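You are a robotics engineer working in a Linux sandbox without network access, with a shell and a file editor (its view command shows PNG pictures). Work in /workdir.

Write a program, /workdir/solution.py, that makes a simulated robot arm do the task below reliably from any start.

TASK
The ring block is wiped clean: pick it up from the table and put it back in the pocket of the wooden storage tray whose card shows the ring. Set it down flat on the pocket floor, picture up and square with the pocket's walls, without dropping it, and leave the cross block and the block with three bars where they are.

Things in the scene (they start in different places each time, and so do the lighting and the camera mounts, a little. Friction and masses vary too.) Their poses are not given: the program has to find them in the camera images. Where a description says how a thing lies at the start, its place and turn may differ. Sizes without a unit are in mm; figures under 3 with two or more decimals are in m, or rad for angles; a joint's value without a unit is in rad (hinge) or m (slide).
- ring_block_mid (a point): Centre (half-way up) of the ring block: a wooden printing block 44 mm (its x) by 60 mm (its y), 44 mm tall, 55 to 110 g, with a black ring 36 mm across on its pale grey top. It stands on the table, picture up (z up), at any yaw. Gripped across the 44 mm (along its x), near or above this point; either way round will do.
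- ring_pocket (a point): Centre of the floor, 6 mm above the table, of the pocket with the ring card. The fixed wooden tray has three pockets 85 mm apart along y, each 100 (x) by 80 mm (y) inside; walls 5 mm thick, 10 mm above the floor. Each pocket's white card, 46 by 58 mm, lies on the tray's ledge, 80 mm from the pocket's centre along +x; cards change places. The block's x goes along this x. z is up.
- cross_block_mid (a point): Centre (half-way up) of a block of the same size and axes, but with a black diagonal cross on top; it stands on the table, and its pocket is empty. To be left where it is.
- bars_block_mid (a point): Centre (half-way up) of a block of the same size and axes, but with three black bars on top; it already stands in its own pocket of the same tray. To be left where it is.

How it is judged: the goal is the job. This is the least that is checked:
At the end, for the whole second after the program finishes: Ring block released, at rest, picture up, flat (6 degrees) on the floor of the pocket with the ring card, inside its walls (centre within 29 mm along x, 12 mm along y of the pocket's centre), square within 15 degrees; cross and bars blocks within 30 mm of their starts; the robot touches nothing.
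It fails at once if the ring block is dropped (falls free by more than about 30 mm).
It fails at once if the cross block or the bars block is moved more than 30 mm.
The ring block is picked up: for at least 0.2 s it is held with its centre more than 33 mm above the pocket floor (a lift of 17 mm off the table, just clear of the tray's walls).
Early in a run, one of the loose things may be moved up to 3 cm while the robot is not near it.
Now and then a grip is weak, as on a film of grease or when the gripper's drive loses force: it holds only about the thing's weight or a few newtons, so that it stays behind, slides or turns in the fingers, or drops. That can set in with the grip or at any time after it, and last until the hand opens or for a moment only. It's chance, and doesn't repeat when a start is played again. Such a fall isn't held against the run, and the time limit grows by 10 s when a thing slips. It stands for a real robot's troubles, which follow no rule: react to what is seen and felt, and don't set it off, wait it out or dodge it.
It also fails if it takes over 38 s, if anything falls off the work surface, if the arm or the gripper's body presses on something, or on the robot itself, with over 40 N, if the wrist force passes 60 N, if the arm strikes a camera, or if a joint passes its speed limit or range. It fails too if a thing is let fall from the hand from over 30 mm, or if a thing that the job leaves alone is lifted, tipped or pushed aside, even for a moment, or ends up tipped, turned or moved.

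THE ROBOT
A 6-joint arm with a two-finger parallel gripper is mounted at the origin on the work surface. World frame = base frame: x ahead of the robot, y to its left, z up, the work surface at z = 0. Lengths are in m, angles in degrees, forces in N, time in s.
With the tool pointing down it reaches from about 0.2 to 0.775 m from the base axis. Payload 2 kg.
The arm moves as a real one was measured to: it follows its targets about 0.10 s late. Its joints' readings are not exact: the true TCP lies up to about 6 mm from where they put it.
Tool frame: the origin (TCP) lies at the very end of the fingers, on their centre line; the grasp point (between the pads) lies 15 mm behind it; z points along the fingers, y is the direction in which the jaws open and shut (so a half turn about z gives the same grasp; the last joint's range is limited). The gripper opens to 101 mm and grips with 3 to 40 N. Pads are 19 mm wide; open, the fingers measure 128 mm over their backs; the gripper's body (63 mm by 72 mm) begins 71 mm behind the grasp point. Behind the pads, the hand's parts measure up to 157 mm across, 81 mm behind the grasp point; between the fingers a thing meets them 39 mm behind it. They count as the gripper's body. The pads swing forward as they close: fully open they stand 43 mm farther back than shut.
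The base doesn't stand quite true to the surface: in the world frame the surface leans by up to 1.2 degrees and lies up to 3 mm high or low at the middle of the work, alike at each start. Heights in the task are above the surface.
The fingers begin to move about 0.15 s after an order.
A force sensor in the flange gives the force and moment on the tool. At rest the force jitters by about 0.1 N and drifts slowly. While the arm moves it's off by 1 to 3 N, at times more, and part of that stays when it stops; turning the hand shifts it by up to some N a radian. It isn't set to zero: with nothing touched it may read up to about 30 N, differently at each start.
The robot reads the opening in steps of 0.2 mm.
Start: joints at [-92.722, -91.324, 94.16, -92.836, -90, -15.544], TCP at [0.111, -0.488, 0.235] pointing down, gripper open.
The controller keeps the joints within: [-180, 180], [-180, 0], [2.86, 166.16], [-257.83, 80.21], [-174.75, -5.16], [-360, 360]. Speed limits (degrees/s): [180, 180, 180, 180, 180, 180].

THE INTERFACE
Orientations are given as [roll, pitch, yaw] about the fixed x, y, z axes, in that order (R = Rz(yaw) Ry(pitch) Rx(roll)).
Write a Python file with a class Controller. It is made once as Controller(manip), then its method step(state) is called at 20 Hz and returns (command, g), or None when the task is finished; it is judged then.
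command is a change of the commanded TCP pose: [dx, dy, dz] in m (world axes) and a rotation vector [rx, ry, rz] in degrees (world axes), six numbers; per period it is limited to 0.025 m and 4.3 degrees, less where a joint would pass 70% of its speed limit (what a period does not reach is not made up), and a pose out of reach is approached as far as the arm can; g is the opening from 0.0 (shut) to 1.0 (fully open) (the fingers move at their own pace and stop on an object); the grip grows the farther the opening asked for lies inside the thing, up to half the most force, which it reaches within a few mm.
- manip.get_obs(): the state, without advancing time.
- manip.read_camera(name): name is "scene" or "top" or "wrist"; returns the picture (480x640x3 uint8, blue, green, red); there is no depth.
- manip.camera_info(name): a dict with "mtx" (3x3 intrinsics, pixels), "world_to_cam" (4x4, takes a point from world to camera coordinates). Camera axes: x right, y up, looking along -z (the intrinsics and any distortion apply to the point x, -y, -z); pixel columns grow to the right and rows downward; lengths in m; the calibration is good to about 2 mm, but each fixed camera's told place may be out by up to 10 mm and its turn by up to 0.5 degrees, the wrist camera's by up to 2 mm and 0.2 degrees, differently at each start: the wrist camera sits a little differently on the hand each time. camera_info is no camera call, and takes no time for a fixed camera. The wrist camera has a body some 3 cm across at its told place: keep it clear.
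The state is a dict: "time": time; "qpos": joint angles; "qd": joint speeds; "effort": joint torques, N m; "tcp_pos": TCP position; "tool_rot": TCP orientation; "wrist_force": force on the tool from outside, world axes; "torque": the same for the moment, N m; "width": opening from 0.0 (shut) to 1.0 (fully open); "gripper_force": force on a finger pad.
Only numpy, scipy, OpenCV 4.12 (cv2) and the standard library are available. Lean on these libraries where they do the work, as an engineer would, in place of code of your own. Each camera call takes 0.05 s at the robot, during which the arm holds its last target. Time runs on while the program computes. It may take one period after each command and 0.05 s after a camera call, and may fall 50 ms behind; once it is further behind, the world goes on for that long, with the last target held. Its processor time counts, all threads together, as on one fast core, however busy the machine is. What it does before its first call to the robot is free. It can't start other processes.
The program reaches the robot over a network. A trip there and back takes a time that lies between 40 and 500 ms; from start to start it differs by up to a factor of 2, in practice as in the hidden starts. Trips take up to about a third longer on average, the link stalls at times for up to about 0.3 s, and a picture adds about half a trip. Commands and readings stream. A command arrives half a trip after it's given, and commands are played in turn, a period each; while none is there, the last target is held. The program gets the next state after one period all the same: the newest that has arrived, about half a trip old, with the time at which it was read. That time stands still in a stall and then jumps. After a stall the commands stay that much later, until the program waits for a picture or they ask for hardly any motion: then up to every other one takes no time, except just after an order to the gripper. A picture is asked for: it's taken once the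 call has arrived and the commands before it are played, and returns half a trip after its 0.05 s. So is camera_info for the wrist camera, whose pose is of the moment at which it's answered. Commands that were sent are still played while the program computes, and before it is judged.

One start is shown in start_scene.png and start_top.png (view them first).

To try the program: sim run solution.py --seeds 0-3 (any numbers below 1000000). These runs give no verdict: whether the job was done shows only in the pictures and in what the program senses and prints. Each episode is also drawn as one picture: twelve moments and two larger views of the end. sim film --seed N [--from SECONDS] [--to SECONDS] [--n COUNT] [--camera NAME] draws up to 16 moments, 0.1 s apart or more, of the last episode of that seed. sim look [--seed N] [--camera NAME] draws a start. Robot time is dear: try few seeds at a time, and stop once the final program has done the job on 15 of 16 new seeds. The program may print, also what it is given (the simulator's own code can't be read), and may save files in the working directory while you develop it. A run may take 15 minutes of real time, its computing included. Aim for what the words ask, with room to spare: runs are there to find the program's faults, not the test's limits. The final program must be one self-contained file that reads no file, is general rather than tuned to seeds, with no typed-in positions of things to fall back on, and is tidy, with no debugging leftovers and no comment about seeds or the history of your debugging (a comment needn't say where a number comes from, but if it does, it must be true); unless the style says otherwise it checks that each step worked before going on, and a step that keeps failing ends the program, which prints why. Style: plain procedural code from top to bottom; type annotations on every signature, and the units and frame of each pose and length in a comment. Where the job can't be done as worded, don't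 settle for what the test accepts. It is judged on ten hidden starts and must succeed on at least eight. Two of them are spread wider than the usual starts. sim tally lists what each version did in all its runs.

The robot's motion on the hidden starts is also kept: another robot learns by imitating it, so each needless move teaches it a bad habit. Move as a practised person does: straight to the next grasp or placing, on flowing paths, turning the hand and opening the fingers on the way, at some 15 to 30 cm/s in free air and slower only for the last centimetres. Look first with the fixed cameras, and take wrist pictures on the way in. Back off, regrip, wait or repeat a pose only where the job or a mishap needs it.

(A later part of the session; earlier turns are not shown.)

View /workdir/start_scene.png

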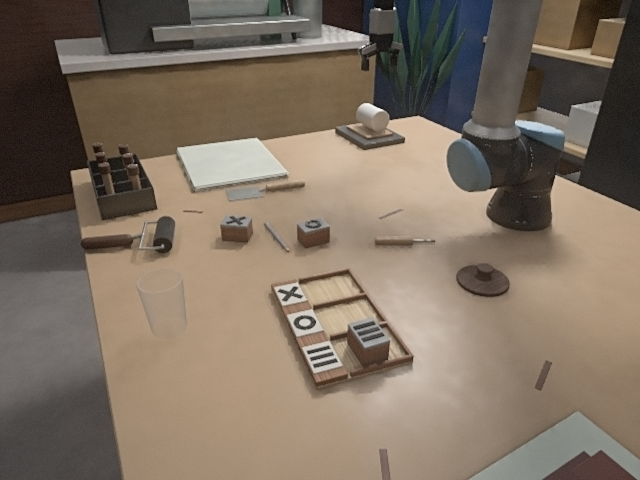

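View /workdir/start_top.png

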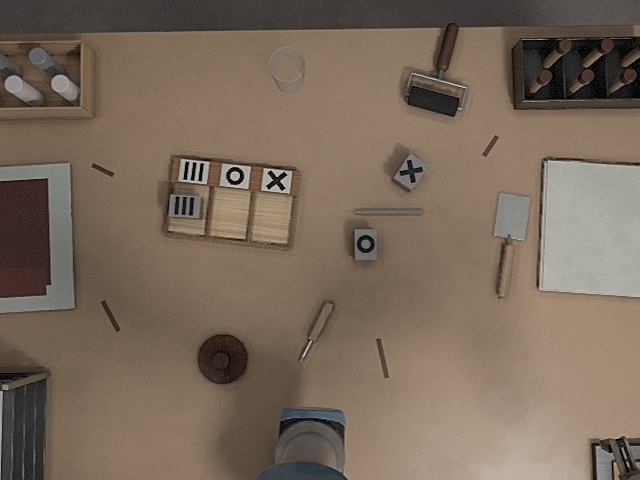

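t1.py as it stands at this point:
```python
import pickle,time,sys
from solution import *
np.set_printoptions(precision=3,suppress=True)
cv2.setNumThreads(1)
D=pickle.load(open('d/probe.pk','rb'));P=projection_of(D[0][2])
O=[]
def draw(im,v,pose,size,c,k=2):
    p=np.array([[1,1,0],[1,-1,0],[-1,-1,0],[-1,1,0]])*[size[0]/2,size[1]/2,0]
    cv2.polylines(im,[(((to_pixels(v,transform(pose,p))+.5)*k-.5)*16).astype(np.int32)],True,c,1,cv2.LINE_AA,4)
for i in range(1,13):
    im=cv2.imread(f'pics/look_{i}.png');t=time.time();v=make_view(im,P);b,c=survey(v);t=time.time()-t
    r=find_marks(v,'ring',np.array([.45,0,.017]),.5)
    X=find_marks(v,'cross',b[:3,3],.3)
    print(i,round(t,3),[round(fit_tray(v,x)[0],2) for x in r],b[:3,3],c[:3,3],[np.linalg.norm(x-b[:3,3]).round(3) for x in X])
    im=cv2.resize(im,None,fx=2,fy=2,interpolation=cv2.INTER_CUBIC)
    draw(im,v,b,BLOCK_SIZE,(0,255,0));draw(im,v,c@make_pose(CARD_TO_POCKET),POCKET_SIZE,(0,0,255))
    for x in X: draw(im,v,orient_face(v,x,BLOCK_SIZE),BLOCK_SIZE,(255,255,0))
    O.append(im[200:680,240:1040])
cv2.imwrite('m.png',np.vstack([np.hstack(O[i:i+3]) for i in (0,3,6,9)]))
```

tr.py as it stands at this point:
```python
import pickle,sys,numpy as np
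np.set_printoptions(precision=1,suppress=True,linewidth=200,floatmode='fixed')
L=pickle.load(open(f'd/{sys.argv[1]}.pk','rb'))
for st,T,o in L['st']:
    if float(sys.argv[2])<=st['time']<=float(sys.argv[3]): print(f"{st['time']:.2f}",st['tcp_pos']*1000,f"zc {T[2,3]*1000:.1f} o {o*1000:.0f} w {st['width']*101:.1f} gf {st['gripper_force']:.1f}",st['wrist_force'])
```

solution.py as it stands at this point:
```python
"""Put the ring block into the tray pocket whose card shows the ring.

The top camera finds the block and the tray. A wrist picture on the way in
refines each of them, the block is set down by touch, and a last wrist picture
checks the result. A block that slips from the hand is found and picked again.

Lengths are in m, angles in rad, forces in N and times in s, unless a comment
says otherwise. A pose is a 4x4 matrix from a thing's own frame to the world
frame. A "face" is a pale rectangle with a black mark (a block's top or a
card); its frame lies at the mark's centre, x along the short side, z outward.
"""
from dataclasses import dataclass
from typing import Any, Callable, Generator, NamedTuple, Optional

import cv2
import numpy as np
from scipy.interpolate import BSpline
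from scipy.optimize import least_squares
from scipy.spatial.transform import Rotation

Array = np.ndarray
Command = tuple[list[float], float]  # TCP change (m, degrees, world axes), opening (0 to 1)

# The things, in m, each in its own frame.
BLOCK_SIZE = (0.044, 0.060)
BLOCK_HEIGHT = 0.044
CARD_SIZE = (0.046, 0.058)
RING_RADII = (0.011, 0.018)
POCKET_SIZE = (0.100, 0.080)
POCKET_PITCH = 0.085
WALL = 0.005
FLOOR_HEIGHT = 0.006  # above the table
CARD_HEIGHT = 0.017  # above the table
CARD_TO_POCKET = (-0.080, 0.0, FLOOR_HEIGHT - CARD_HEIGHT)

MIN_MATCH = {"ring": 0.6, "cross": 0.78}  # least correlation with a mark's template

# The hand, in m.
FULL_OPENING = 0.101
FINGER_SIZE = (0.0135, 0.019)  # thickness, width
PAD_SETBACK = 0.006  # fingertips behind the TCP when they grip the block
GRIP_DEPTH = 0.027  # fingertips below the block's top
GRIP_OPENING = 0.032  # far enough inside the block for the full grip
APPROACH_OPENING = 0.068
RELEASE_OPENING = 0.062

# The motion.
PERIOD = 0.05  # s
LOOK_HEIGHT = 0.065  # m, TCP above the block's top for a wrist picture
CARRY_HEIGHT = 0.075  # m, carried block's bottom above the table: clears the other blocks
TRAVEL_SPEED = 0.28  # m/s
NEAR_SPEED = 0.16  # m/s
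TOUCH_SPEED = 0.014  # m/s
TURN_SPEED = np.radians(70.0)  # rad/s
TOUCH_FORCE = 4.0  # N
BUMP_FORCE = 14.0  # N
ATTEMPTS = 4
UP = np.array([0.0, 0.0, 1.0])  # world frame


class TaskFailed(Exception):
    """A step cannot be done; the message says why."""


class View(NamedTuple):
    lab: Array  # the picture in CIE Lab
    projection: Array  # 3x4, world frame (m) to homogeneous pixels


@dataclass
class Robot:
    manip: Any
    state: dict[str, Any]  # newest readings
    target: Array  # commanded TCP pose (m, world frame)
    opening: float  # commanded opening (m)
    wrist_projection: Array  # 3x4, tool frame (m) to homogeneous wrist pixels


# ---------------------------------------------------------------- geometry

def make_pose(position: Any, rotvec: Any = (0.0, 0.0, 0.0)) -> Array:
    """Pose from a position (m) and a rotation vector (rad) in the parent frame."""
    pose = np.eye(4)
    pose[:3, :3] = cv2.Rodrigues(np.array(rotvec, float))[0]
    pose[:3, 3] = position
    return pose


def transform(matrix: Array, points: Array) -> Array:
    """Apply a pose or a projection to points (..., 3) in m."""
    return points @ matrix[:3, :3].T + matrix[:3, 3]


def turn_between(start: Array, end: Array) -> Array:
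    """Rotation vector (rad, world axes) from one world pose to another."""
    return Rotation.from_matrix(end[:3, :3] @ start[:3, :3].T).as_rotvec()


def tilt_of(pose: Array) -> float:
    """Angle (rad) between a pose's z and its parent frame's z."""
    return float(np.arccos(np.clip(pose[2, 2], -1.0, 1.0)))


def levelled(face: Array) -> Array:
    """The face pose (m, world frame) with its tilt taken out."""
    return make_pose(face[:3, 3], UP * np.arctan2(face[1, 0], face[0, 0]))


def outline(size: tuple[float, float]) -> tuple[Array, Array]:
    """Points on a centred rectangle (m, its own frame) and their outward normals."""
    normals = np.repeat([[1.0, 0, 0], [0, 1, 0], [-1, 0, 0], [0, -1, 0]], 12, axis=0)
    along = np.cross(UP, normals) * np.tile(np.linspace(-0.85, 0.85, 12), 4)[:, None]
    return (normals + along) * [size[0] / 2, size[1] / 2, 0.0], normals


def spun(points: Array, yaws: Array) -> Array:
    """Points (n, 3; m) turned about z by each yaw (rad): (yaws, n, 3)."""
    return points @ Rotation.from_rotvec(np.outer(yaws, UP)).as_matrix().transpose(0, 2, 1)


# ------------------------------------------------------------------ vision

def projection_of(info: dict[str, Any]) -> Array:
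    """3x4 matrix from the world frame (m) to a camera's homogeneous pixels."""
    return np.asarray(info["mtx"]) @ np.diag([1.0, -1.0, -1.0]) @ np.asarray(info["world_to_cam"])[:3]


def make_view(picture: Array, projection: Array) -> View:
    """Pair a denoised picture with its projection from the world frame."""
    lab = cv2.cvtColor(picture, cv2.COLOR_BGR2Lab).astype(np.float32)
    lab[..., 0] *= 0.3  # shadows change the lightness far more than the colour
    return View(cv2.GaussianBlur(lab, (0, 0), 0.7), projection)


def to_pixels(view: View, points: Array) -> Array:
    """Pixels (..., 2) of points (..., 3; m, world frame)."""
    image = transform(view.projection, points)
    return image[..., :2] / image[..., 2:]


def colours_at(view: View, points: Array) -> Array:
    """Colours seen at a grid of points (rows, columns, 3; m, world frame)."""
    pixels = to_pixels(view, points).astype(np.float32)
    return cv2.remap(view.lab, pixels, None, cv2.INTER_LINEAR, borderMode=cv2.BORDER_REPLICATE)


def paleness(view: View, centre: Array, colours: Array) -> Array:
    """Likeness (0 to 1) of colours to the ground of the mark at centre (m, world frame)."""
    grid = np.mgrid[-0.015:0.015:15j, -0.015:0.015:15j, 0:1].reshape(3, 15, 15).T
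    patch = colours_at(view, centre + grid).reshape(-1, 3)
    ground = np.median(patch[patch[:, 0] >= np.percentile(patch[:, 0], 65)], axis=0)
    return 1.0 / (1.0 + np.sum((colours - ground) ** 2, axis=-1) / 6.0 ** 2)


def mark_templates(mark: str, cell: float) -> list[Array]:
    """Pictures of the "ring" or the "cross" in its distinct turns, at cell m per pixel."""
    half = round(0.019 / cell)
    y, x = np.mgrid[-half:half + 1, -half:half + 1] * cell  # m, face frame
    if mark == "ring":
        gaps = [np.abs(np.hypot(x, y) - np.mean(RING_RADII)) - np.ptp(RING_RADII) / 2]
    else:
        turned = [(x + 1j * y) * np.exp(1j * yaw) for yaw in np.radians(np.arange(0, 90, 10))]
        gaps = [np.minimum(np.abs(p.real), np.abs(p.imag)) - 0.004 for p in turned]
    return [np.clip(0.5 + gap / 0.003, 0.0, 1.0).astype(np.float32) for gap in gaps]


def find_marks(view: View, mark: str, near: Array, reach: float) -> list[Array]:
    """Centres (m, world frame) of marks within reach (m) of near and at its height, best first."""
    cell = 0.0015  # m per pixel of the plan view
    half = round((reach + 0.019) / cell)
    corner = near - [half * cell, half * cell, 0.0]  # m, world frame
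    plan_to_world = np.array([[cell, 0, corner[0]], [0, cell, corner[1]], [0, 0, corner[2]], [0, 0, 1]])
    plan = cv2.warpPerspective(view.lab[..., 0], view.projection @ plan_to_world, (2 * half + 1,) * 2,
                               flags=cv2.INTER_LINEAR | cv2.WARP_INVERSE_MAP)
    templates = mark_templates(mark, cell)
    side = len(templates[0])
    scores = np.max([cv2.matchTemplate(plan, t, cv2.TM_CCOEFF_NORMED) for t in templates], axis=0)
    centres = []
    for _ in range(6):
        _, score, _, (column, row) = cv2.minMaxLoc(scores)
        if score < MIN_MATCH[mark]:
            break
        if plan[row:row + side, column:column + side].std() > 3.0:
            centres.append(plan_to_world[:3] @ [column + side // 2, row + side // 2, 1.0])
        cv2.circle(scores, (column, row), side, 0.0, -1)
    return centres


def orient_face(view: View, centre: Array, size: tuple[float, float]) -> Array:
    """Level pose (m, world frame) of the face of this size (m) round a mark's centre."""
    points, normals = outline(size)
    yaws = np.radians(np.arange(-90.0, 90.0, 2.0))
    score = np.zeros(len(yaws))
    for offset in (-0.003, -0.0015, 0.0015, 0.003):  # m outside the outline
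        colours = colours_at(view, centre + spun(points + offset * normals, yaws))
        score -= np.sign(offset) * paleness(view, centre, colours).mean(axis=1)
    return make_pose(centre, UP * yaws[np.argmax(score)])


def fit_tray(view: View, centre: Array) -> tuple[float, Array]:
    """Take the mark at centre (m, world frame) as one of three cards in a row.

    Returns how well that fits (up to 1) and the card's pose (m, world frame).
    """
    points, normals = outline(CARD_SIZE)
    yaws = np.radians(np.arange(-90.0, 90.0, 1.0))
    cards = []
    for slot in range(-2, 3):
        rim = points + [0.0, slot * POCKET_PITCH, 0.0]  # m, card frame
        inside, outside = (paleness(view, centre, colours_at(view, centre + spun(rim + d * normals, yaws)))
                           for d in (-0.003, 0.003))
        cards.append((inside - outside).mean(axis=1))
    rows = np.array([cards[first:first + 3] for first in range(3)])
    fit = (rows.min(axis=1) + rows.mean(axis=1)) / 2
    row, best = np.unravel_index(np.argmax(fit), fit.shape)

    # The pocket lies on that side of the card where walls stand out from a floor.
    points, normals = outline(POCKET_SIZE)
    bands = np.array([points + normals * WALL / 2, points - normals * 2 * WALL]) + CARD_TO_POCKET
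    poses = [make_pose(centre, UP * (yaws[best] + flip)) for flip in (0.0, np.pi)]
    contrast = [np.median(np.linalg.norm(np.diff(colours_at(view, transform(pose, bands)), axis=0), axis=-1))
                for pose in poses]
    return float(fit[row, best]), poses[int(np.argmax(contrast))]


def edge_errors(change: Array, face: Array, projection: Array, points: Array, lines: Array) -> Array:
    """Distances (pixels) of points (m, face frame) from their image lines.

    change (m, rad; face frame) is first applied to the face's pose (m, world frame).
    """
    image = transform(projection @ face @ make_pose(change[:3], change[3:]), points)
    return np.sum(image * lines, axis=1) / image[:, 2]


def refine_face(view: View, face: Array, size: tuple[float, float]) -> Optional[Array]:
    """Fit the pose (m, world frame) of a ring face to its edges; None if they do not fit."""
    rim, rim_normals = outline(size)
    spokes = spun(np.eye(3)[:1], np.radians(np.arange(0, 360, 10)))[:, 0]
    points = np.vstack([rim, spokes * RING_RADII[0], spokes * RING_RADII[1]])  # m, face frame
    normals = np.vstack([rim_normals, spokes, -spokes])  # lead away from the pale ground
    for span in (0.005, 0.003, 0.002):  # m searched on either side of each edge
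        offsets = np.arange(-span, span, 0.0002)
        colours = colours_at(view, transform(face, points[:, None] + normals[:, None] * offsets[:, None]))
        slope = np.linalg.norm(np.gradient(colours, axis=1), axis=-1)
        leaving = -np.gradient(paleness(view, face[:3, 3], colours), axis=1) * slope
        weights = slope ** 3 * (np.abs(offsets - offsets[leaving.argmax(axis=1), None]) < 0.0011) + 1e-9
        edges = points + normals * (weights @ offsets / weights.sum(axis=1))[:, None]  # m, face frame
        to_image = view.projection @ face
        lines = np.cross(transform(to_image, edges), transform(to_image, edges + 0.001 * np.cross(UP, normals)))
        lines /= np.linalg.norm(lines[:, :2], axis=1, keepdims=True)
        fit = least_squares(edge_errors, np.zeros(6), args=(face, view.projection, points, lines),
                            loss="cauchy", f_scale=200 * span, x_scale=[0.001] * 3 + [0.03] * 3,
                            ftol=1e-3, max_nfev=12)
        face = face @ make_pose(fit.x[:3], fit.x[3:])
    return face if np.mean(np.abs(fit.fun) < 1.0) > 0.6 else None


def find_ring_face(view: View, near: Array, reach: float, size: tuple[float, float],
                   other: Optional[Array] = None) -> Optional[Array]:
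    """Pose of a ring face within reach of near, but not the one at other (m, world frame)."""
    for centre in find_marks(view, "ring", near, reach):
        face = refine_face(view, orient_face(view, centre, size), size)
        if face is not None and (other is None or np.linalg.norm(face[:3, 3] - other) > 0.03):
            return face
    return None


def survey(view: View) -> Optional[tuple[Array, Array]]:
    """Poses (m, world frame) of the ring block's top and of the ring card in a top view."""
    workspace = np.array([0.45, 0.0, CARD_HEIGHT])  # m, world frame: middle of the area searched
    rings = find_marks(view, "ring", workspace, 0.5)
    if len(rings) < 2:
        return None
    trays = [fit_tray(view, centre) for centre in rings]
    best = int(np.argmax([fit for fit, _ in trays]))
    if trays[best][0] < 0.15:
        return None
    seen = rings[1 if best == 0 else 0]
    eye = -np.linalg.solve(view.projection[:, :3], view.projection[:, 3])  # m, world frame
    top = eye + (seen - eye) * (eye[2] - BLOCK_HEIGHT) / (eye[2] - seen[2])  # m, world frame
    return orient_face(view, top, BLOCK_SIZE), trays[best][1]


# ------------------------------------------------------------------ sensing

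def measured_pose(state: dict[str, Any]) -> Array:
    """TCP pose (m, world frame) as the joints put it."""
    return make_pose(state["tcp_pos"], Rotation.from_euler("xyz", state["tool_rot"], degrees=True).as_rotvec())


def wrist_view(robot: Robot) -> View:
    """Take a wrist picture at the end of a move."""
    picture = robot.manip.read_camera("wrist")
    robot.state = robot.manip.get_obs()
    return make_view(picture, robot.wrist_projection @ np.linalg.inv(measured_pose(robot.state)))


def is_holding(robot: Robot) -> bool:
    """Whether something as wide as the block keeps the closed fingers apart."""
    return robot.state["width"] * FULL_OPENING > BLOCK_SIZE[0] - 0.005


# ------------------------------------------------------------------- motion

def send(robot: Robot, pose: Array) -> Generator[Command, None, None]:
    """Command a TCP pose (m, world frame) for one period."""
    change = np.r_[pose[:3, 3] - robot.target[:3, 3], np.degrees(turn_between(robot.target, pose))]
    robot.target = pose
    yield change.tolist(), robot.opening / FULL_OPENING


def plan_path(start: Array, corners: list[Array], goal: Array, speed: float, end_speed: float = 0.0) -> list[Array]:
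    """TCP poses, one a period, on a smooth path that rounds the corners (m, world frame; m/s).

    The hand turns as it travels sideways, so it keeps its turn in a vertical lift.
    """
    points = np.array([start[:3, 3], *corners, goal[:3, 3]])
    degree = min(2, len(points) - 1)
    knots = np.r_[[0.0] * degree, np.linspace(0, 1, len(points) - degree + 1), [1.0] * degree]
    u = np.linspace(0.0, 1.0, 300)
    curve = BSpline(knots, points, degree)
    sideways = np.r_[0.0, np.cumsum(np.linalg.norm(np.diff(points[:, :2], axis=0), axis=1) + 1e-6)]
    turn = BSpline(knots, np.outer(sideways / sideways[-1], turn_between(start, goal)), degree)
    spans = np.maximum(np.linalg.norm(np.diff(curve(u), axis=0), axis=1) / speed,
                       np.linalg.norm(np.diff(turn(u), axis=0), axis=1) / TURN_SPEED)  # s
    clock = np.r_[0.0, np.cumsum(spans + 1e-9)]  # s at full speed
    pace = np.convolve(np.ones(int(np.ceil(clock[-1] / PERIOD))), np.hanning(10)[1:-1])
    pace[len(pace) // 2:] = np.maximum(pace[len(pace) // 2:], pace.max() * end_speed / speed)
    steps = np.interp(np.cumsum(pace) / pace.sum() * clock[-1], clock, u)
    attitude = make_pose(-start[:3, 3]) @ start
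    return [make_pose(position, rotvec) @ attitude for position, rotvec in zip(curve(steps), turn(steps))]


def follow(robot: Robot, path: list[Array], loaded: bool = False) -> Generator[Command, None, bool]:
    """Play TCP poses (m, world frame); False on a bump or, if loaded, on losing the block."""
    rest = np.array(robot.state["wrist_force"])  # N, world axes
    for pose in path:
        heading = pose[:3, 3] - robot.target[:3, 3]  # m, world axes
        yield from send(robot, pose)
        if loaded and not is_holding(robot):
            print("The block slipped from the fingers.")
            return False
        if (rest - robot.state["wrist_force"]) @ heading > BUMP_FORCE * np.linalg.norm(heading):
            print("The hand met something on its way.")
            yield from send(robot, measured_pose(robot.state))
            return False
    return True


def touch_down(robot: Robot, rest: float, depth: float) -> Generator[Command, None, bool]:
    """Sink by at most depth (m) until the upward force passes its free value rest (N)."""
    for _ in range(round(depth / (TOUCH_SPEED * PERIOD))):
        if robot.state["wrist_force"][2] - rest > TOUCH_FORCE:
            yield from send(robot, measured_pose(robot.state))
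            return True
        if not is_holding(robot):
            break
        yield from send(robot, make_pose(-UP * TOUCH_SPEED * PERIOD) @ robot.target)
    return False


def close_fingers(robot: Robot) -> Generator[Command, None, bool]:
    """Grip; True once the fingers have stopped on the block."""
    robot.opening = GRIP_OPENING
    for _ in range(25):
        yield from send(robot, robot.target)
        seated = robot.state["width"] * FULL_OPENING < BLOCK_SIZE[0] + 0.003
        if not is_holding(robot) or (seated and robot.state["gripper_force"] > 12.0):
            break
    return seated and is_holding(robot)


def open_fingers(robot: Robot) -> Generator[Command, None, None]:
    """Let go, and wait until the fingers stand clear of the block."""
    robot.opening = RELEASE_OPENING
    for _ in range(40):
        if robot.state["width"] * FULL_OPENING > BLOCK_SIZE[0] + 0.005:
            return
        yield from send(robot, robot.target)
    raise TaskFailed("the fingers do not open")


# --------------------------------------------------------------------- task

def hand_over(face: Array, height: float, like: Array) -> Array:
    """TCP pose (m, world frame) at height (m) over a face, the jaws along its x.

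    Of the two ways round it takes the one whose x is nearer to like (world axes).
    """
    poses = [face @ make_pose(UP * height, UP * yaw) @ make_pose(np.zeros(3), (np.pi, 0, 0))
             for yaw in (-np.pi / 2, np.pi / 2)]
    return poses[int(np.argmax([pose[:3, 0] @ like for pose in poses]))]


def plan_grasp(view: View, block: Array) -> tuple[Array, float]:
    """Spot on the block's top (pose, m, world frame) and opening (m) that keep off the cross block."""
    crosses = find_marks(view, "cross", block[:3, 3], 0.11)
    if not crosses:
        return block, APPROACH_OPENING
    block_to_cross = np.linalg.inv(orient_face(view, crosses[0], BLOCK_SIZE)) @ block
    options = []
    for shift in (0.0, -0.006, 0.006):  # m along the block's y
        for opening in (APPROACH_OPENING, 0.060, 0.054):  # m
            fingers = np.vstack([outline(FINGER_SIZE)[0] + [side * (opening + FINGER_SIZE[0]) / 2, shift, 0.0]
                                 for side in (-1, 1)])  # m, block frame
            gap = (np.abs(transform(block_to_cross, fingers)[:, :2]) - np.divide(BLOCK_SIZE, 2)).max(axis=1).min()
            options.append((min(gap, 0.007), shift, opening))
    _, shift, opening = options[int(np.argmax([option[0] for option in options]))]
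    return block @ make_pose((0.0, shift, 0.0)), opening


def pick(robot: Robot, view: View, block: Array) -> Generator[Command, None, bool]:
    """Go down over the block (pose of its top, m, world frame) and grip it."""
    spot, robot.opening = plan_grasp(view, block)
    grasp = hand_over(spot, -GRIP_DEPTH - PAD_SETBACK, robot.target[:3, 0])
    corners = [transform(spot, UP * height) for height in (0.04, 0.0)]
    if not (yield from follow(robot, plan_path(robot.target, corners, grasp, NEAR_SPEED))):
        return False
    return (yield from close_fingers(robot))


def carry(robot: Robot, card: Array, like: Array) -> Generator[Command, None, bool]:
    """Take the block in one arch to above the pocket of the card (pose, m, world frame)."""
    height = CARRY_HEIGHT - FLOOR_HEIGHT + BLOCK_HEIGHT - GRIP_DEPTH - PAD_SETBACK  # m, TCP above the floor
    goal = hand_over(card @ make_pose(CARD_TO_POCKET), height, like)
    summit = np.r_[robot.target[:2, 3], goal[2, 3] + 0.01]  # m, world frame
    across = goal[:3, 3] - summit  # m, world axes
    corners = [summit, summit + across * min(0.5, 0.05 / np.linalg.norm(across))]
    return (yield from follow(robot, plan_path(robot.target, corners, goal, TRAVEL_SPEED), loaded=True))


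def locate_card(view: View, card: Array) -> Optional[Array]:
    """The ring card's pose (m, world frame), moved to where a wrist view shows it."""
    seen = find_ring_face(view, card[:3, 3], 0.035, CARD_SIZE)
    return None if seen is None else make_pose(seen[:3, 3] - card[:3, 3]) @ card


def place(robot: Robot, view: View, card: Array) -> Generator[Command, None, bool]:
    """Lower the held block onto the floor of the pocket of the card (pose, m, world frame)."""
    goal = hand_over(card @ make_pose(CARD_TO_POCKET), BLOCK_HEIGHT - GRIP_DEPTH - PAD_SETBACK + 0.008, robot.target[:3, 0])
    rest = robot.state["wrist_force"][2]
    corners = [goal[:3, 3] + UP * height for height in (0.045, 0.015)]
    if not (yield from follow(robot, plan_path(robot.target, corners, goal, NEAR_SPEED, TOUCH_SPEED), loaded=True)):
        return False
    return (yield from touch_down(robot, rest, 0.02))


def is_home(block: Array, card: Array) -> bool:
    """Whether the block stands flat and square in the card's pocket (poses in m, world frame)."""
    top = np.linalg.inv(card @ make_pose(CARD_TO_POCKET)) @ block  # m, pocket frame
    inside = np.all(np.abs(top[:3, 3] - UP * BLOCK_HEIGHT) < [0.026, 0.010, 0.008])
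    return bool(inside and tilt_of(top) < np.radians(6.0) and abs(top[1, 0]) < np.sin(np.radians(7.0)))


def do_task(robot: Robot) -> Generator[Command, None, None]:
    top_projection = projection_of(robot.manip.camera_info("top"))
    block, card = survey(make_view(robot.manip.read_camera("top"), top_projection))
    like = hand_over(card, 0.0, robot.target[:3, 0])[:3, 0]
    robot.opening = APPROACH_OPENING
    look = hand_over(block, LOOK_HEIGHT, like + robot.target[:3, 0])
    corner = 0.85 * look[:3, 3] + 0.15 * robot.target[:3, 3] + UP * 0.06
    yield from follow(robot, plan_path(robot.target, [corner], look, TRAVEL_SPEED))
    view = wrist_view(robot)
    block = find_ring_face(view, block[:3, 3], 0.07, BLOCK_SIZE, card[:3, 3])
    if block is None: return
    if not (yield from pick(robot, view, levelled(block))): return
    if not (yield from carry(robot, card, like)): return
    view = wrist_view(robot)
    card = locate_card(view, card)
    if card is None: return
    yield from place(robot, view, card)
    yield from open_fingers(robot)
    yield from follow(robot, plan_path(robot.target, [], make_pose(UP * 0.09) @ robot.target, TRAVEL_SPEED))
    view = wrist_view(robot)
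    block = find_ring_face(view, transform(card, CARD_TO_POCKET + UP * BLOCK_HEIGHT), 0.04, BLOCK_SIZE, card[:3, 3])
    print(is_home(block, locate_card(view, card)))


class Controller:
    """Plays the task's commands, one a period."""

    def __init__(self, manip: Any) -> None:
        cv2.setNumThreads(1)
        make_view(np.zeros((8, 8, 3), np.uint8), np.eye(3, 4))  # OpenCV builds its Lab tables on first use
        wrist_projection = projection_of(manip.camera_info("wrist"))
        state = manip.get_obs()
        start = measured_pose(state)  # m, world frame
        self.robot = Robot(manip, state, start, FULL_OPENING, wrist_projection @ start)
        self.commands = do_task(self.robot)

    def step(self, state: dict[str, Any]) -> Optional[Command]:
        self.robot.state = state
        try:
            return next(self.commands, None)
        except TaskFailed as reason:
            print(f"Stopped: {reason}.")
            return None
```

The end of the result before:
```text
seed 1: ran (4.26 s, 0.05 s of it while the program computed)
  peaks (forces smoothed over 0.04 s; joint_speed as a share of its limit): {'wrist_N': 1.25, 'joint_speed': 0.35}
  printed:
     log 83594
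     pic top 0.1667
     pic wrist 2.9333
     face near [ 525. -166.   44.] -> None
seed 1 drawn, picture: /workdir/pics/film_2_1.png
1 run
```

```bash
cd /workdir; cat > t2.py <<'E'
import pickle
from solution import *
np.set_printoptions(precision=4,suppress=True,linewidth=200)
L=pickle.load(open('d/83594.pk','rb'))
n,im,st=L['pics'][-1];v=make_view(im,L['wp']@np.linalg.inv(measured_pose(st)))
c=find_marks(v,'ring',np.array([.525,-.166,.044]),.07);print(c,find_marks(v,'cross',np.array([.525,-.166,.044]),.13))
r=np.arange(0,.024,.0005);sp=spun(np.eye(3)[:1],np.radians(np.arange(0,360,10)))
print(np.c_[r*1000,colours_at(v,c[0]+sp*r[:,None]).mean(0)[:,0]].T)
u,w=to_pixels(v,c[0]).astype(int)
cv2.imwrite('m.png',np.hstack([im,cv2.resize(im[w-80:w+80,u-80:u+80],(480,480),interpolation=cv2.INTER_CUBIC)]))
E
python3 t2.py
```

View /workdir/m.png

```text
[array([ 0.5415, -0.1795,  0.044 ])] []
[[ 0.      0.5     1.      1.5     2.      2.5     3.      3.5     4.      4.5     5.      5.5     6.      6.5     7.      7.5     8.      8.5     9.      9.5    10.     10.5    11.     11.5
  12.     12.5    13.     13.5    14.     14.5    15.     15.5    16.     16.5    17.     17.5    18.     18.5    19.     19.5    20.     20.5    21.     21.5    22.     22.5    23.     23.5   ]
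 [35.5327 35.6189 35.7744 35.851  35.6633 35.2794 34.9387 34.6589 34.3578 34.0053 33.7518 33.5887 33.4872 33.457  33.3806 32.5128 30.0717 26.2058 21.8724 18.4419 15.8281 14.881  14.9852 15.2256
  15.3927 15.4836 15.5268 15.4269 15.4134 15.4014 15.3449 15.3018 15.1884 14.8744 15.2329 17.5916 21.3582 25.3974 29.3333 32.5618 34.1727 34.4875 34.5936 34.8328 35.0998 35.3942 35.7718 36.1235]]
```

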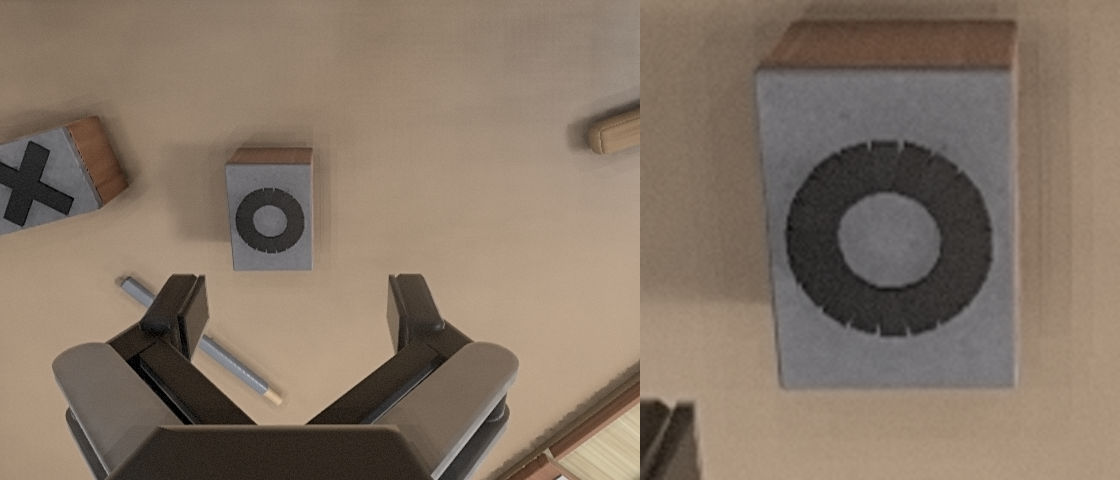

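```bash
cd /workdir; sed -i 's/RING_RADII = (0.011/RING_RADII = (0.009/; s/card\[:3, 3\], 0.035, CARD_SIZE/card[:3, 3], 0.045, CARD_SIZE/; s/np.abs(p.imag)) - 0.004 /np.abs(p.imag)) - 0.0045 /' solution.py
cat > t2.py <<'E'
import pickle,time
from dbg import *
cv2.setNumThreads(1)
L=pickle.load(open('d/83594.pk','rb'))
for n,im,st in L['pics'][1:]:
    t=time.time();v=make_view(im,L['wp']@np.linalg.inv(measured_pose(st)));print(st['tcp_pos'])
    b=find_ring_face(v,np.array([.525,-.166,.044]),.07,BLOCK_SIZE);t1=time.time();plan_grasp(v,b);print(t1-t,time.time()-t1)
E
(cat solution.py tail.py; echo "_REP=2") > dbg.py; python3 t2.py && python3 t1.py && sim run dbg.py --seeds 4
```

```text
[ 0.525  -0.1661  0.1092]
 face near [ 525. -166.   44.] -> [ 541.8 -178.4   42.8] [  1.5   2.7 -39.7]
0.20916008949279785 0.010538578033447266
[ 0.5254 -0.166   0.109 ]
 face near [ 525. -166.   44.] -> [ 540.  -179.7   46. ] [ -0.2   4.2 -40. ]
0.04002809524536133 0.008844375610351562
[ 0.5255 -0.166   0.109 ]
 face near [ 525. -166.   44.] -> [ 540.3 -179.4   44.7] [  2.3   3.9 -39.5]
0.03233146667480469 0.007876396179199219
1 0.241 [0.08, 0.65, 0.25] [ 0.525 -0.166  0.044] [0.522 0.163 0.017] [np.float64(0.124)]
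2 0.067 [0.08, 0.63] [ 0.514 -0.134  0.044] [0.575 0.21  0.017] [np.float64(0.204), np.float64(0.177)]
3 0.092 [0.08, 0.63, 0.03, 0.21] [ 0.402 -0.366  0.044] [0.685 0.191 0.017] [np.float64(0.205)]
4 0.058 [0.1, 0.38] [ 0.567 -0.242  0.044] [0.747 0.124 0.017] [np.float64(0.083)]
5 0.076 [0.08, 0.66, 0.26] [ 0.677 -0.231  0.044] [0.595 0.213 0.017] [np.float64(0.241)]
6 0.067 [0.07, 0.67] [ 0.362 -0.194  0.044] [0.543 0.207 0.017] [np.float64(0.197)]
7 0.075 [0.08, 0.7, 0.21] [ 0.549 -0.314  0.044] [0.696 0.282 0.017] [np.float64(0.113)]
8 0.086 [0.09, 0.59, 0.12] [ 0.594 -0.275  0.044] [0.678 0.159 0.017] [np.float64(0.216)]
9 0.07 [0.62, 0.07] [ 0.552 -0.138  0.044] [0.689 0.072 0.017] [np.float64(0.117), np.float64(0.315)]
10 0.083 [0.08, 0.61, 0.17] [ 0.379 -0.238  0.044] [ 0.684 -0.069  0.017] [np.float64(0.215), np.float64(0.393)]
11 0.063 [0.08, 0.61] [ 0.357 -0.367  0.044] [0.606 0.108 0.017] [np.float64(0.247)]
12 0.063 [0.1, 0.69] [ 0.561 -0.166  0.044] [0.649 0.133 0.017] [np.float64(0.097)]
seed 4: ran (11.21 s)
  peaks (forces smoothed over 0.04 s; joint_speed as a share of its limit): {'wrist_N': 23.48, 'joint_speed': 0.21}
  printed:
     log 83565
     pic top 0.15
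     pic wrist 2.7333
     face near [ 583. -234.   44.] -> [ 593.5 -239.6   43. ] [-1.9 -0.9  2.6]
     pic wrist 6.6583
     face near [754. 138.  17.] -> [761.7 137.8  20.4] [-0.5 -0.5 -9.5]
     pic wrist 9.8917
     face near [683. 152.  53.] -> [683.2 151.9  46.8] [ 0.9  5.8 -9.7]
     face near [762. 138.  20.] -> [761.6 137.5  20.7] [-0.9 -0.1 -9.6]
     in pocket frame [ 0.3  0.5 37.1] [0.9 5.8 0.3]
    True
seed 4 drawn, picture: /workdir/pics/film_3_4.png
1 run
```

```bash
cd /workdir; cat > ov.py <<'E'
import pickle,sys
from solution import *
O=[]
for a in sys.argv[1:]:
  L=pickle.load(open(f'd/{a}.pk','rb'))
  for i in sorted({f[0] for f in L['faces']}):
    im=L['pics'][i][1].copy()
    for j,P,near,args,r in L['faces']:
        if j==i and r is not None:
            for p in to_pixels(View(None,P),transform(r,outline(args[1])[0])): cv2.circle(im,tuple(np.round(p).astype(int).tolist()),0,(0,255,0),1)
    O.append(im)
while len(O)%3: O.append(O[0]*0)
cv2.imwrite('m.png',np.vstack([np.hstack(O[i:i+3]) for i in range(0,len(O),3)]))
E
python3 ov.py 83565; python3 tr.py 83565 3.2 9.5
```

View /workdir/m.png

```text
3.23 [ 591.3 -238.4   82.0] zc 52.7 o 54 w 54.1 gf 0.0 [-5.7  0.2 -1.7]
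3.27 [ 592.5 -239.1   74.4] zc 44.9 o 54 w 54.1 gf 0.0 [-5.9 -0.1 -1.0]
3.33 [ 593.2 -239.5   65.4] zc 37.2 o 54 w 54.1 gf 0.0 [-6.0 -0.5 -1.6]
3.38 [ 593.4 -239.6   59.0] zc 29.6 o 54 w 54.1 gf 0.0 [-5.9  0.6 -1.3]
3.42 [ 593.5 -239.6   51.2] zc 22.7 o 54 w 54.1 gf 0.0 [-4.9 -1.1 -2.1]
3.48 [ 593.6 -239.6   43.4] zc 17.2 o 54 w 54.1 gf 0.0 [-6.5 -0.2 -2.1]
3.53 [ 593.6 -239.6   34.6] zc 13.3 o 54 w 54.1 gf 0.0 [-6.9  0.4 -1.5]
3.58 [ 593.5 -239.6   28.6] zc 11.1 o 54 w 54.1 gf 0.0 [-6.3 -0.2 -1.5]
3.63 [ 593.4 -239.6   21.2] zc 10.2 o 54 w 54.1 gf 0.0 [-6.3  0.5 -2.9]
3.67 [ 593.4 -239.5   17.1] zc 10.0 o 54 w 54.1 gf 0.0 [-7.3  0.0 -3.0]
3.73 [ 593.3 -239.5   13.5] zc 10.0 o 32 w 54.1 gf 0.0 [-6.6 -0.6 -1.4]
3.78 [ 593.4 -239.5   11.2] zc 10.0 o 32 w 54.1 gf 0.0 [-6.8  0.4 -2.1]
3.83 [ 593.4 -239.5   10.3] zc 10.0 o 32 w 54.1 gf 0.0 [-7.0  0.3 -1.4]
3.88 [ 593.4 -239.6   10.0] zc 10.0 o 32 w 54.1 gf 0.0 [-7.2  0.6 -1.7]
3.92 [ 593.5 -239.6   10.0] zc 10.0 o 32 w 54.1 gf 0.0 [-7.1  0.4 -1.6]
3.97 [ 593.5 -239.6   10.0] zc 10.0 o 32 w 50.0 gf 0.0 [-6.9  0.2 -1.8]
3.97 [ 593.5 -239.6   10.0] zc 10.0 o 32 w 50.0 gf 0.0 [-6.9  0.2 -1.8]
3.97 [ 593.5 -239.6   10.0] zc 10.0 o 32 w 50.0 gf 0.0 [-6.9  0.2 -1.8]
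3.97 [ 593.5 -239.6   10.0] zc 10.0 o 32 w 50.0 gf 0.0 [-6.9  0.2 -1.8]
4.17 [ 593.6 -239.7   10.1] zc 10.3 o 32 w 43.7 gf 19.7 [-7.7  0.5  0.4]
4.22 [ 593.6 -239.7   10.1] zc 12.0 o 32 w 43.7 gf 19.7 [-7.3  0.4  0.6]
4.28 [ 593.5 -239.7   10.1] zc 15.9 o 32 w 43.7 gf 19.7 [-7.4  0.5  0.5]
4.33 [ 593.6 -239.7   10.1] zc 22.8 o 32 w 43.7 gf 19.7 [-7.4  0.8  0.2]
4.38 [ 593.6 -239.7   10.1] zc 32.7 o 32 w 43.7 gf 19.7 [-7.8  0.6  0.2]
4.43 [ 593.6 -239.7   10.1] zc 44.9 o 32 w 43.7 gf 19.7 [-7.5  0.4  0.5]
4.47 [ 593.5 -239.7   10.1] zc 58.3 o 32 w 43.7 gf 19.4 [-7.0 -0.0 -1.4]
4.53 [ 593.4 -239.5   10.5] zc 71.8 o 32 w 43.7 gf 19.4 [-6.8  0.2 -3.6]
4.58 [ 593.3 -239.5   11.6] zc 84.8 o 32 w 43.7 gf 19.4 [-7.0  0.5 -3.6]
4.62 [ 593.2 -239.4   14.7] zc 94.5 o 32 w 43.7 gf 19.4 [-6.8 -0.2 -5.0]
4.67 [ 593.1 -239.2   20.3] zc 95.2 o 32 w 43.7 gf 19.4 [-6.3  0.3 -4.9]
4.73 [ 593.2 -238.9   30.3] zc 94.8 o 32 w 43.7 gf 19.4 [-5.9 -0.7 -4.0]
4.78 [ 593.5 -238.2   41.4] zc 94.5 o 32 w 43.7 gf 19.4 [-6.9 -1.5 -2.7]
4.83 [ 593.9 -237.2   51.9] zc 94.1 o 32 w 43.7 gf 19.4 [-6.3 -0.5 -2.5]
4.88 [ 594.7 -234.4   67.3] zc 93.8 o 32 w 43.7 gf 19.4 [-7.0 -0.7 -2.7]
4.93 [ 595.8 -229.8   79.8] zc 93.4 o 32 w 43.7 gf 19.4 [-8.3 -1.7 -1.9]
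4.97 [ 597.5 -223.5   88.0] zc 93.1 o 32 w 43.7 gf 19.4 [-7.5 -2.2 -0.7]
5.03 [ 600.4 -210.5   93.4] zc 92.7 o 32 w 43.7 gf 19.4 [-7.4 -0.8 -1.7]
5.08 [ 602.4 -199.8   94.4] zc 92.4 o 32 w 43.7 gf 19.4 [-7.4  0.9 -2.8]
5.12 [ 605.0 -186.3   94.5] zc 92.1 o 32 w 43.7 gf 19.4 [-6.7  0.3 -3.8]
5.17 [ 607.8 -172.8   94.2] zc 91.7 o 32 w 43.7 gf 19.4 [-7.1  0.1 -2.6]
5.23 [ 611.1 -157.0   93.9] zc 91.4 o 32 w 43.7 gf 19.4 [-6.5 -1.1 -4.5]
5.28 [ 613.4 -145.6   93.5] zc 91.0 o 32 w 43.7 gf 19.4 [-7.0 -0.6 -2.6]
5.33 [ 616.2 -132.1   93.2] zc 90.7 o 32 w 43.7 gf 19.4 [-7.3 -0.2 -2.8]
5.38 [ 619.5 -116.3   92.8] zc 90.3 o 32 w 43.7 gf 19.4 [-8.1 -0.3 -3.2]
5.43 [ 622.4 -102.8   92.4] zc 90.0 o 32 w 43.7 gf 19.4 [-8.0  0.3 -3.9]
5.47 [624.7 -91.5  92.1] zc 89.6 o 32 w 43.7 gf 19.4 [-6.5 -1.1 -4.3]
5.53 [627.6 -78.0  91.8] zc 89.3 o 32 w 43.7 gf 19.4 [-7.2 -0.5 -4.4]
5.58 [630.4 -64.4  91.4] zc 88.9 o 32 w 43.7 gf 19.4 [-6.3 -0.3 -3.0]
5.63 [633.7 -48.7  91.0] zc 88.6 o 32 w 43.7 gf 19.4 [-6.1  0.2 -2.8]
5.68 [636.6 -35.1  90.7] zc 88.2 o 32 w 43.7 gf 19.4 [-6.4  0.1 -2.6]
5.72 [638.9 -23.9  90.4] zc 87.9 o 32 w 43.7 gf 19.4 [-6.7 -0.9 -1.9]
5.78 [641.8 -10.3  90.0] zc 87.6 o 32 w 43.7 gf 19.4 [-7.5 -0.9 -1.9]
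5.83 [644.6   3.2  89.7] zc 87.2 o 32 w 43.7 gf 19.4 [-7.1 -1.0 -2.6]
5.88 [647.9  19.0  89.3] zc 86.9 o 32 w 43.7 gf 19.4 [-8.4 -0.8 -3.2]
5.93 [650.8  32.5  89.0] zc 86.6 o 32 w 43.7 gf 19.4 [-7.6 -0.5 -3.5]
5.97 [653.1  43.8  88.7] zc 86.3 o 32 w 43.7 gf 19.4 [-5.8 -1.1 -3.2]
6.03 [656.0  57.3  88.3] zc 86.1 o 32 w 43.7 gf 19.4 [-7.0 -0.5 -3.1]
6.08 [658.8  70.9  88.0] zc 86.0 o 32 w 43.7 gf 19.4 [-6.9 -0.2 -3.0]
6.12 [661.7  84.4  87.7] zc 86.0 o 32 w 43.7 gf 19.4 [-7.7 -0.6 -3.9]
6.17 [664.5  97.9  87.3] zc 86.0 o 32 w 43.7 gf 19.4 [-6.8  0.8 -4.0]
6.22 [667.3 111.0  87.0] zc 85.8 o 32 w 43.7 gf 19.4 [-6.2  1.0 -2.7]
6.70 [675.6 151.9  85.8] zc 85.1 o 32 w 43.7 gf 19.4 [-7.0 -0.2 -2.7]
6.75 [675.6 151.9  85.8] zc 83.2 o 32 w 43.7 gf 19.4 [-7.0 -0.0 -2.9]
6.81 [675.7 151.9  85.7] zc 79.9 o 32 w 43.7 gf 19.4 [-7.4  0.1 -2.6]
6.86 [676.1 151.9  85.2] zc 75.0 o 32 w 43.7 gf 19.4 [-7.4 -0.0 -2.5]
6.90 [676.7 151.9  84.3] zc 68.8 o 32 w 43.7 gf 19.4 [-6.6  0.2 -2.2]
6.96 [678.1 151.8  81.5] zc 61.7 o 32 w 43.7 gf 19.4 [-6.9 -0.2 -1.6]
7.01 [679.6 151.8  77.6] zc 54.4 o 32 w 43.7 gf 19.4 [-6.8  0.5 -1.7]
7.06 [681.0 151.8  72.2] zc 47.3 o 32 w 43.7 gf 19.4 [-6.7 -0.1 -1.7]
7.10 [682.0 151.8  67.0] zc 40.9 o 32 w 43.7 gf 19.4 [-7.1  0.1 -2.4]
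7.15 [682.6 151.7  60.1] zc 35.6 o 32 w 43.7 gf 19.4 [-6.6 -0.5 -2.7]
7.21 [682.8 151.7  51.9] zc 32.0 o 32 w 43.7 gf 19.4 [-7.1 -0.1 -2.7]
7.26 [682.8 151.7  45.1] zc 29.9 o 32 w 43.7 gf 19.4 [-7.0  0.5 -2.7]
7.31 [682.7 151.7  39.3] zc 29.1 o 32 w 43.7 gf 19.4 [-5.9  0.3 -2.8]
7.35 [682.6 151.7  35.3] zc 28.4 o 32 w 43.7 gf 19.4 [-6.9  0.5 -3.5]
7.40 [682.6 151.7  32.0] zc 27.7 o 32 w 43.7 gf 19.4 [-7.1  0.4 -3.4]
7.46 [682.6 151.7  29.8] zc 27.0 o 32 w 43.7 gf 19.4 [-7.1  0.5 -3.2]
7.50 [682.7 151.7  28.9] zc 26.3 o 32 w 43.7 gf 19.4 [-7.5  0.4 -3.2]
7.56 [682.8 151.7  28.0] zc 25.6 o 32 w 43.7 gf 19.4 [-7.2  0.6 -2.9]
7.61 [682.8 151.7  27.3] zc 24.9 o 32 w 43.7 gf 19.4 [-7.2  0.7 -3.0]
7.65 [682.8 151.7  26.7] zc 24.2 o 32 w 43.7 gf 19.4 [-7.1  0.6 -3.1]
7.71 [682.8 151.7  25.9] zc 23.5 o 32 w 43.7 gf 19.4 [-6.7  0.3 -2.6]
7.75 [682.8 151.7  25.3] zc 22.8 o 32 w 43.7 gf 19.4 [-6.7  0.5 -3.3]
7.81 [682.8 151.7  24.5] zc 22.1 o 32 w 43.7 gf 19.4 [-6.4  0.3 -3.4]
7.86 [682.8 151.7  23.8] zc 21.4 o 32 w 43.7 gf 19.4 [-6.3  0.8 -3.0]
7.90 [682.8 151.7  23.3] zc 20.7 o 32 w 43.7 gf 19.4 [-6.2  1.1 -3.1]
7.96 [682.8 151.7  22.4] zc 20.0 o 32 w 43.7 gf 19.4 [-7.1  1.3 -2.9]
8.00 [682.8 151.7  21.9] zc 19.3 o 32 w 43.7 gf 19.4 [-6.9  1.2 -2.9]
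8.05 [682.8 151.7  21.2] zc 18.6 o 32 w 43.7 gf 19.4 [-6.4  0.7 -3.0]
8.10 [682.8 151.7  20.5] zc 17.9 o 32 w 43.7 gf 19.4 [-7.0  0.4 -3.1]
8.16 [682.8 151.7  19.6] zc 17.2 o 32 w 43.7 gf 19.4 [-6.5  0.5 -3.1]
8.21 [682.8 151.7  18.9] zc 16.5 o 32 w 43.7 gf 19.4 [-6.4  0.8 -3.1]
8.25 [682.8 151.7  18.4] zc 15.8 o 32 w 43.7 gf 19.4 [-6.5  0.9 -2.5]
8.31 [682.8 151.7  17.5] zc 15.1 o 32 w 43.7 gf 19.4 [-6.7  0.7 -2.5]
8.35 [682.8 151.7  17.0] zc 14.4 o 32 w 43.7 gf 19.4 [-7.1  0.9 -2.8]
8.40 [682.8 151.7  16.3] zc 13.7 o 32 w 43.7 gf 19.4 [-7.1  0.9 -2.9]
8.46 [682.8 151.7  15.4] zc 13.0 o 32 w 43.7 gf 19.4 [-7.5  0.7 -2.8]
8.51 [682.8 151.7  14.7] zc 12.3 o 32 w 43.7 gf 19.4 [-7.0  0.9 -3.1]
8.56 [682.8 151.7  14.0] zc 11.6 o 32 w 43.7 gf 19.4 [-7.1  0.3 -2.9]
8.60 [682.8 151.6  13.7] zc 13.7 o 32 w 43.7 gf 20.6 [-13.7  -1.5   9.7]
8.66 [682.9 151.6  13.6] zc 13.7 o 62 w 43.7 gf 21.5 [-19.0  -2.1  19.2]
8.70 [682.9 151.6  13.6] zc 13.7 o 62 w 43.7 gf 21.4 [-19.2  -1.9  18.5]
8.76 [682.9 151.7  13.8] zc 13.7 o 62 w 43.7 gf 19.9 [-9.7 -0.5  1.9]
8.80 [682.9 151.7  13.9] zc 13.7 o 62 w 43.7 gf 19.7 [-7.9 -0.1 -0.0]
8.85 [682.9 151.7  13.9] zc 13.7 o 62 w 43.7 gf 19.6 [-7.9 -0.0 -0.4]
8.90 [682.9 151.7  13.8] zc 13.7 o 62 w 48.7 gf 0.0 [-6.8  0.2 -1.6]
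8.96 [682.8 151.7  13.7] zc 14.1 o 62 w 56.2 gf 0.0 [-6.8 -0.1 -1.5]
9.00 [682.8 151.6  13.7] zc 15.6 o 62 w 61.2 gf 0.0 [-6.7 -0.2 -1.7]
9.05 [682.8 151.7  13.7] zc 19.2 o 62 w 61.9 gf 0.0 [-7.3  0.3 -1.7]
9.10 [682.8 151.6  13.9] zc 25.7 o 62 w 61.9 gf 0.0 [-6.7  0.1 -1.7]
9.16 [682.7 151.6  15.0] zc 34.9 o 62 w 61.9 gf 0.0 [-7.1  0.6 -2.2]
9.21 [682.6 151.6  17.5] zc 46.2 o 62 w 61.9 gf 0.0 [-7.0  0.9 -2.0]
9.25 [682.5 151.6  21.3] zc 58.7 o 62 w 61.9 gf 0.0 [-6.8 -0.1 -3.9]
9.30 [682.5 151.6  28.2] zc 71.2 o 62 w 61.9 gf 0.0 [-6.7  0.5 -3.4]
9.35 [682.5 151.6  37.6] zc 82.6 o 62 w 61.9 gf 0.0 [-7.2  0.6 -2.3]
9.40 [682.7 151.6  48.8] zc 91.8 o 62 w 61.9 gf 0.0 [-7.6  1.0 -2.7]
9.45 [682.9 151.7  61.0] zc 98.2 o 62 w 61.9 gf 0.0 [-6.4  0.2 -1.9]
```

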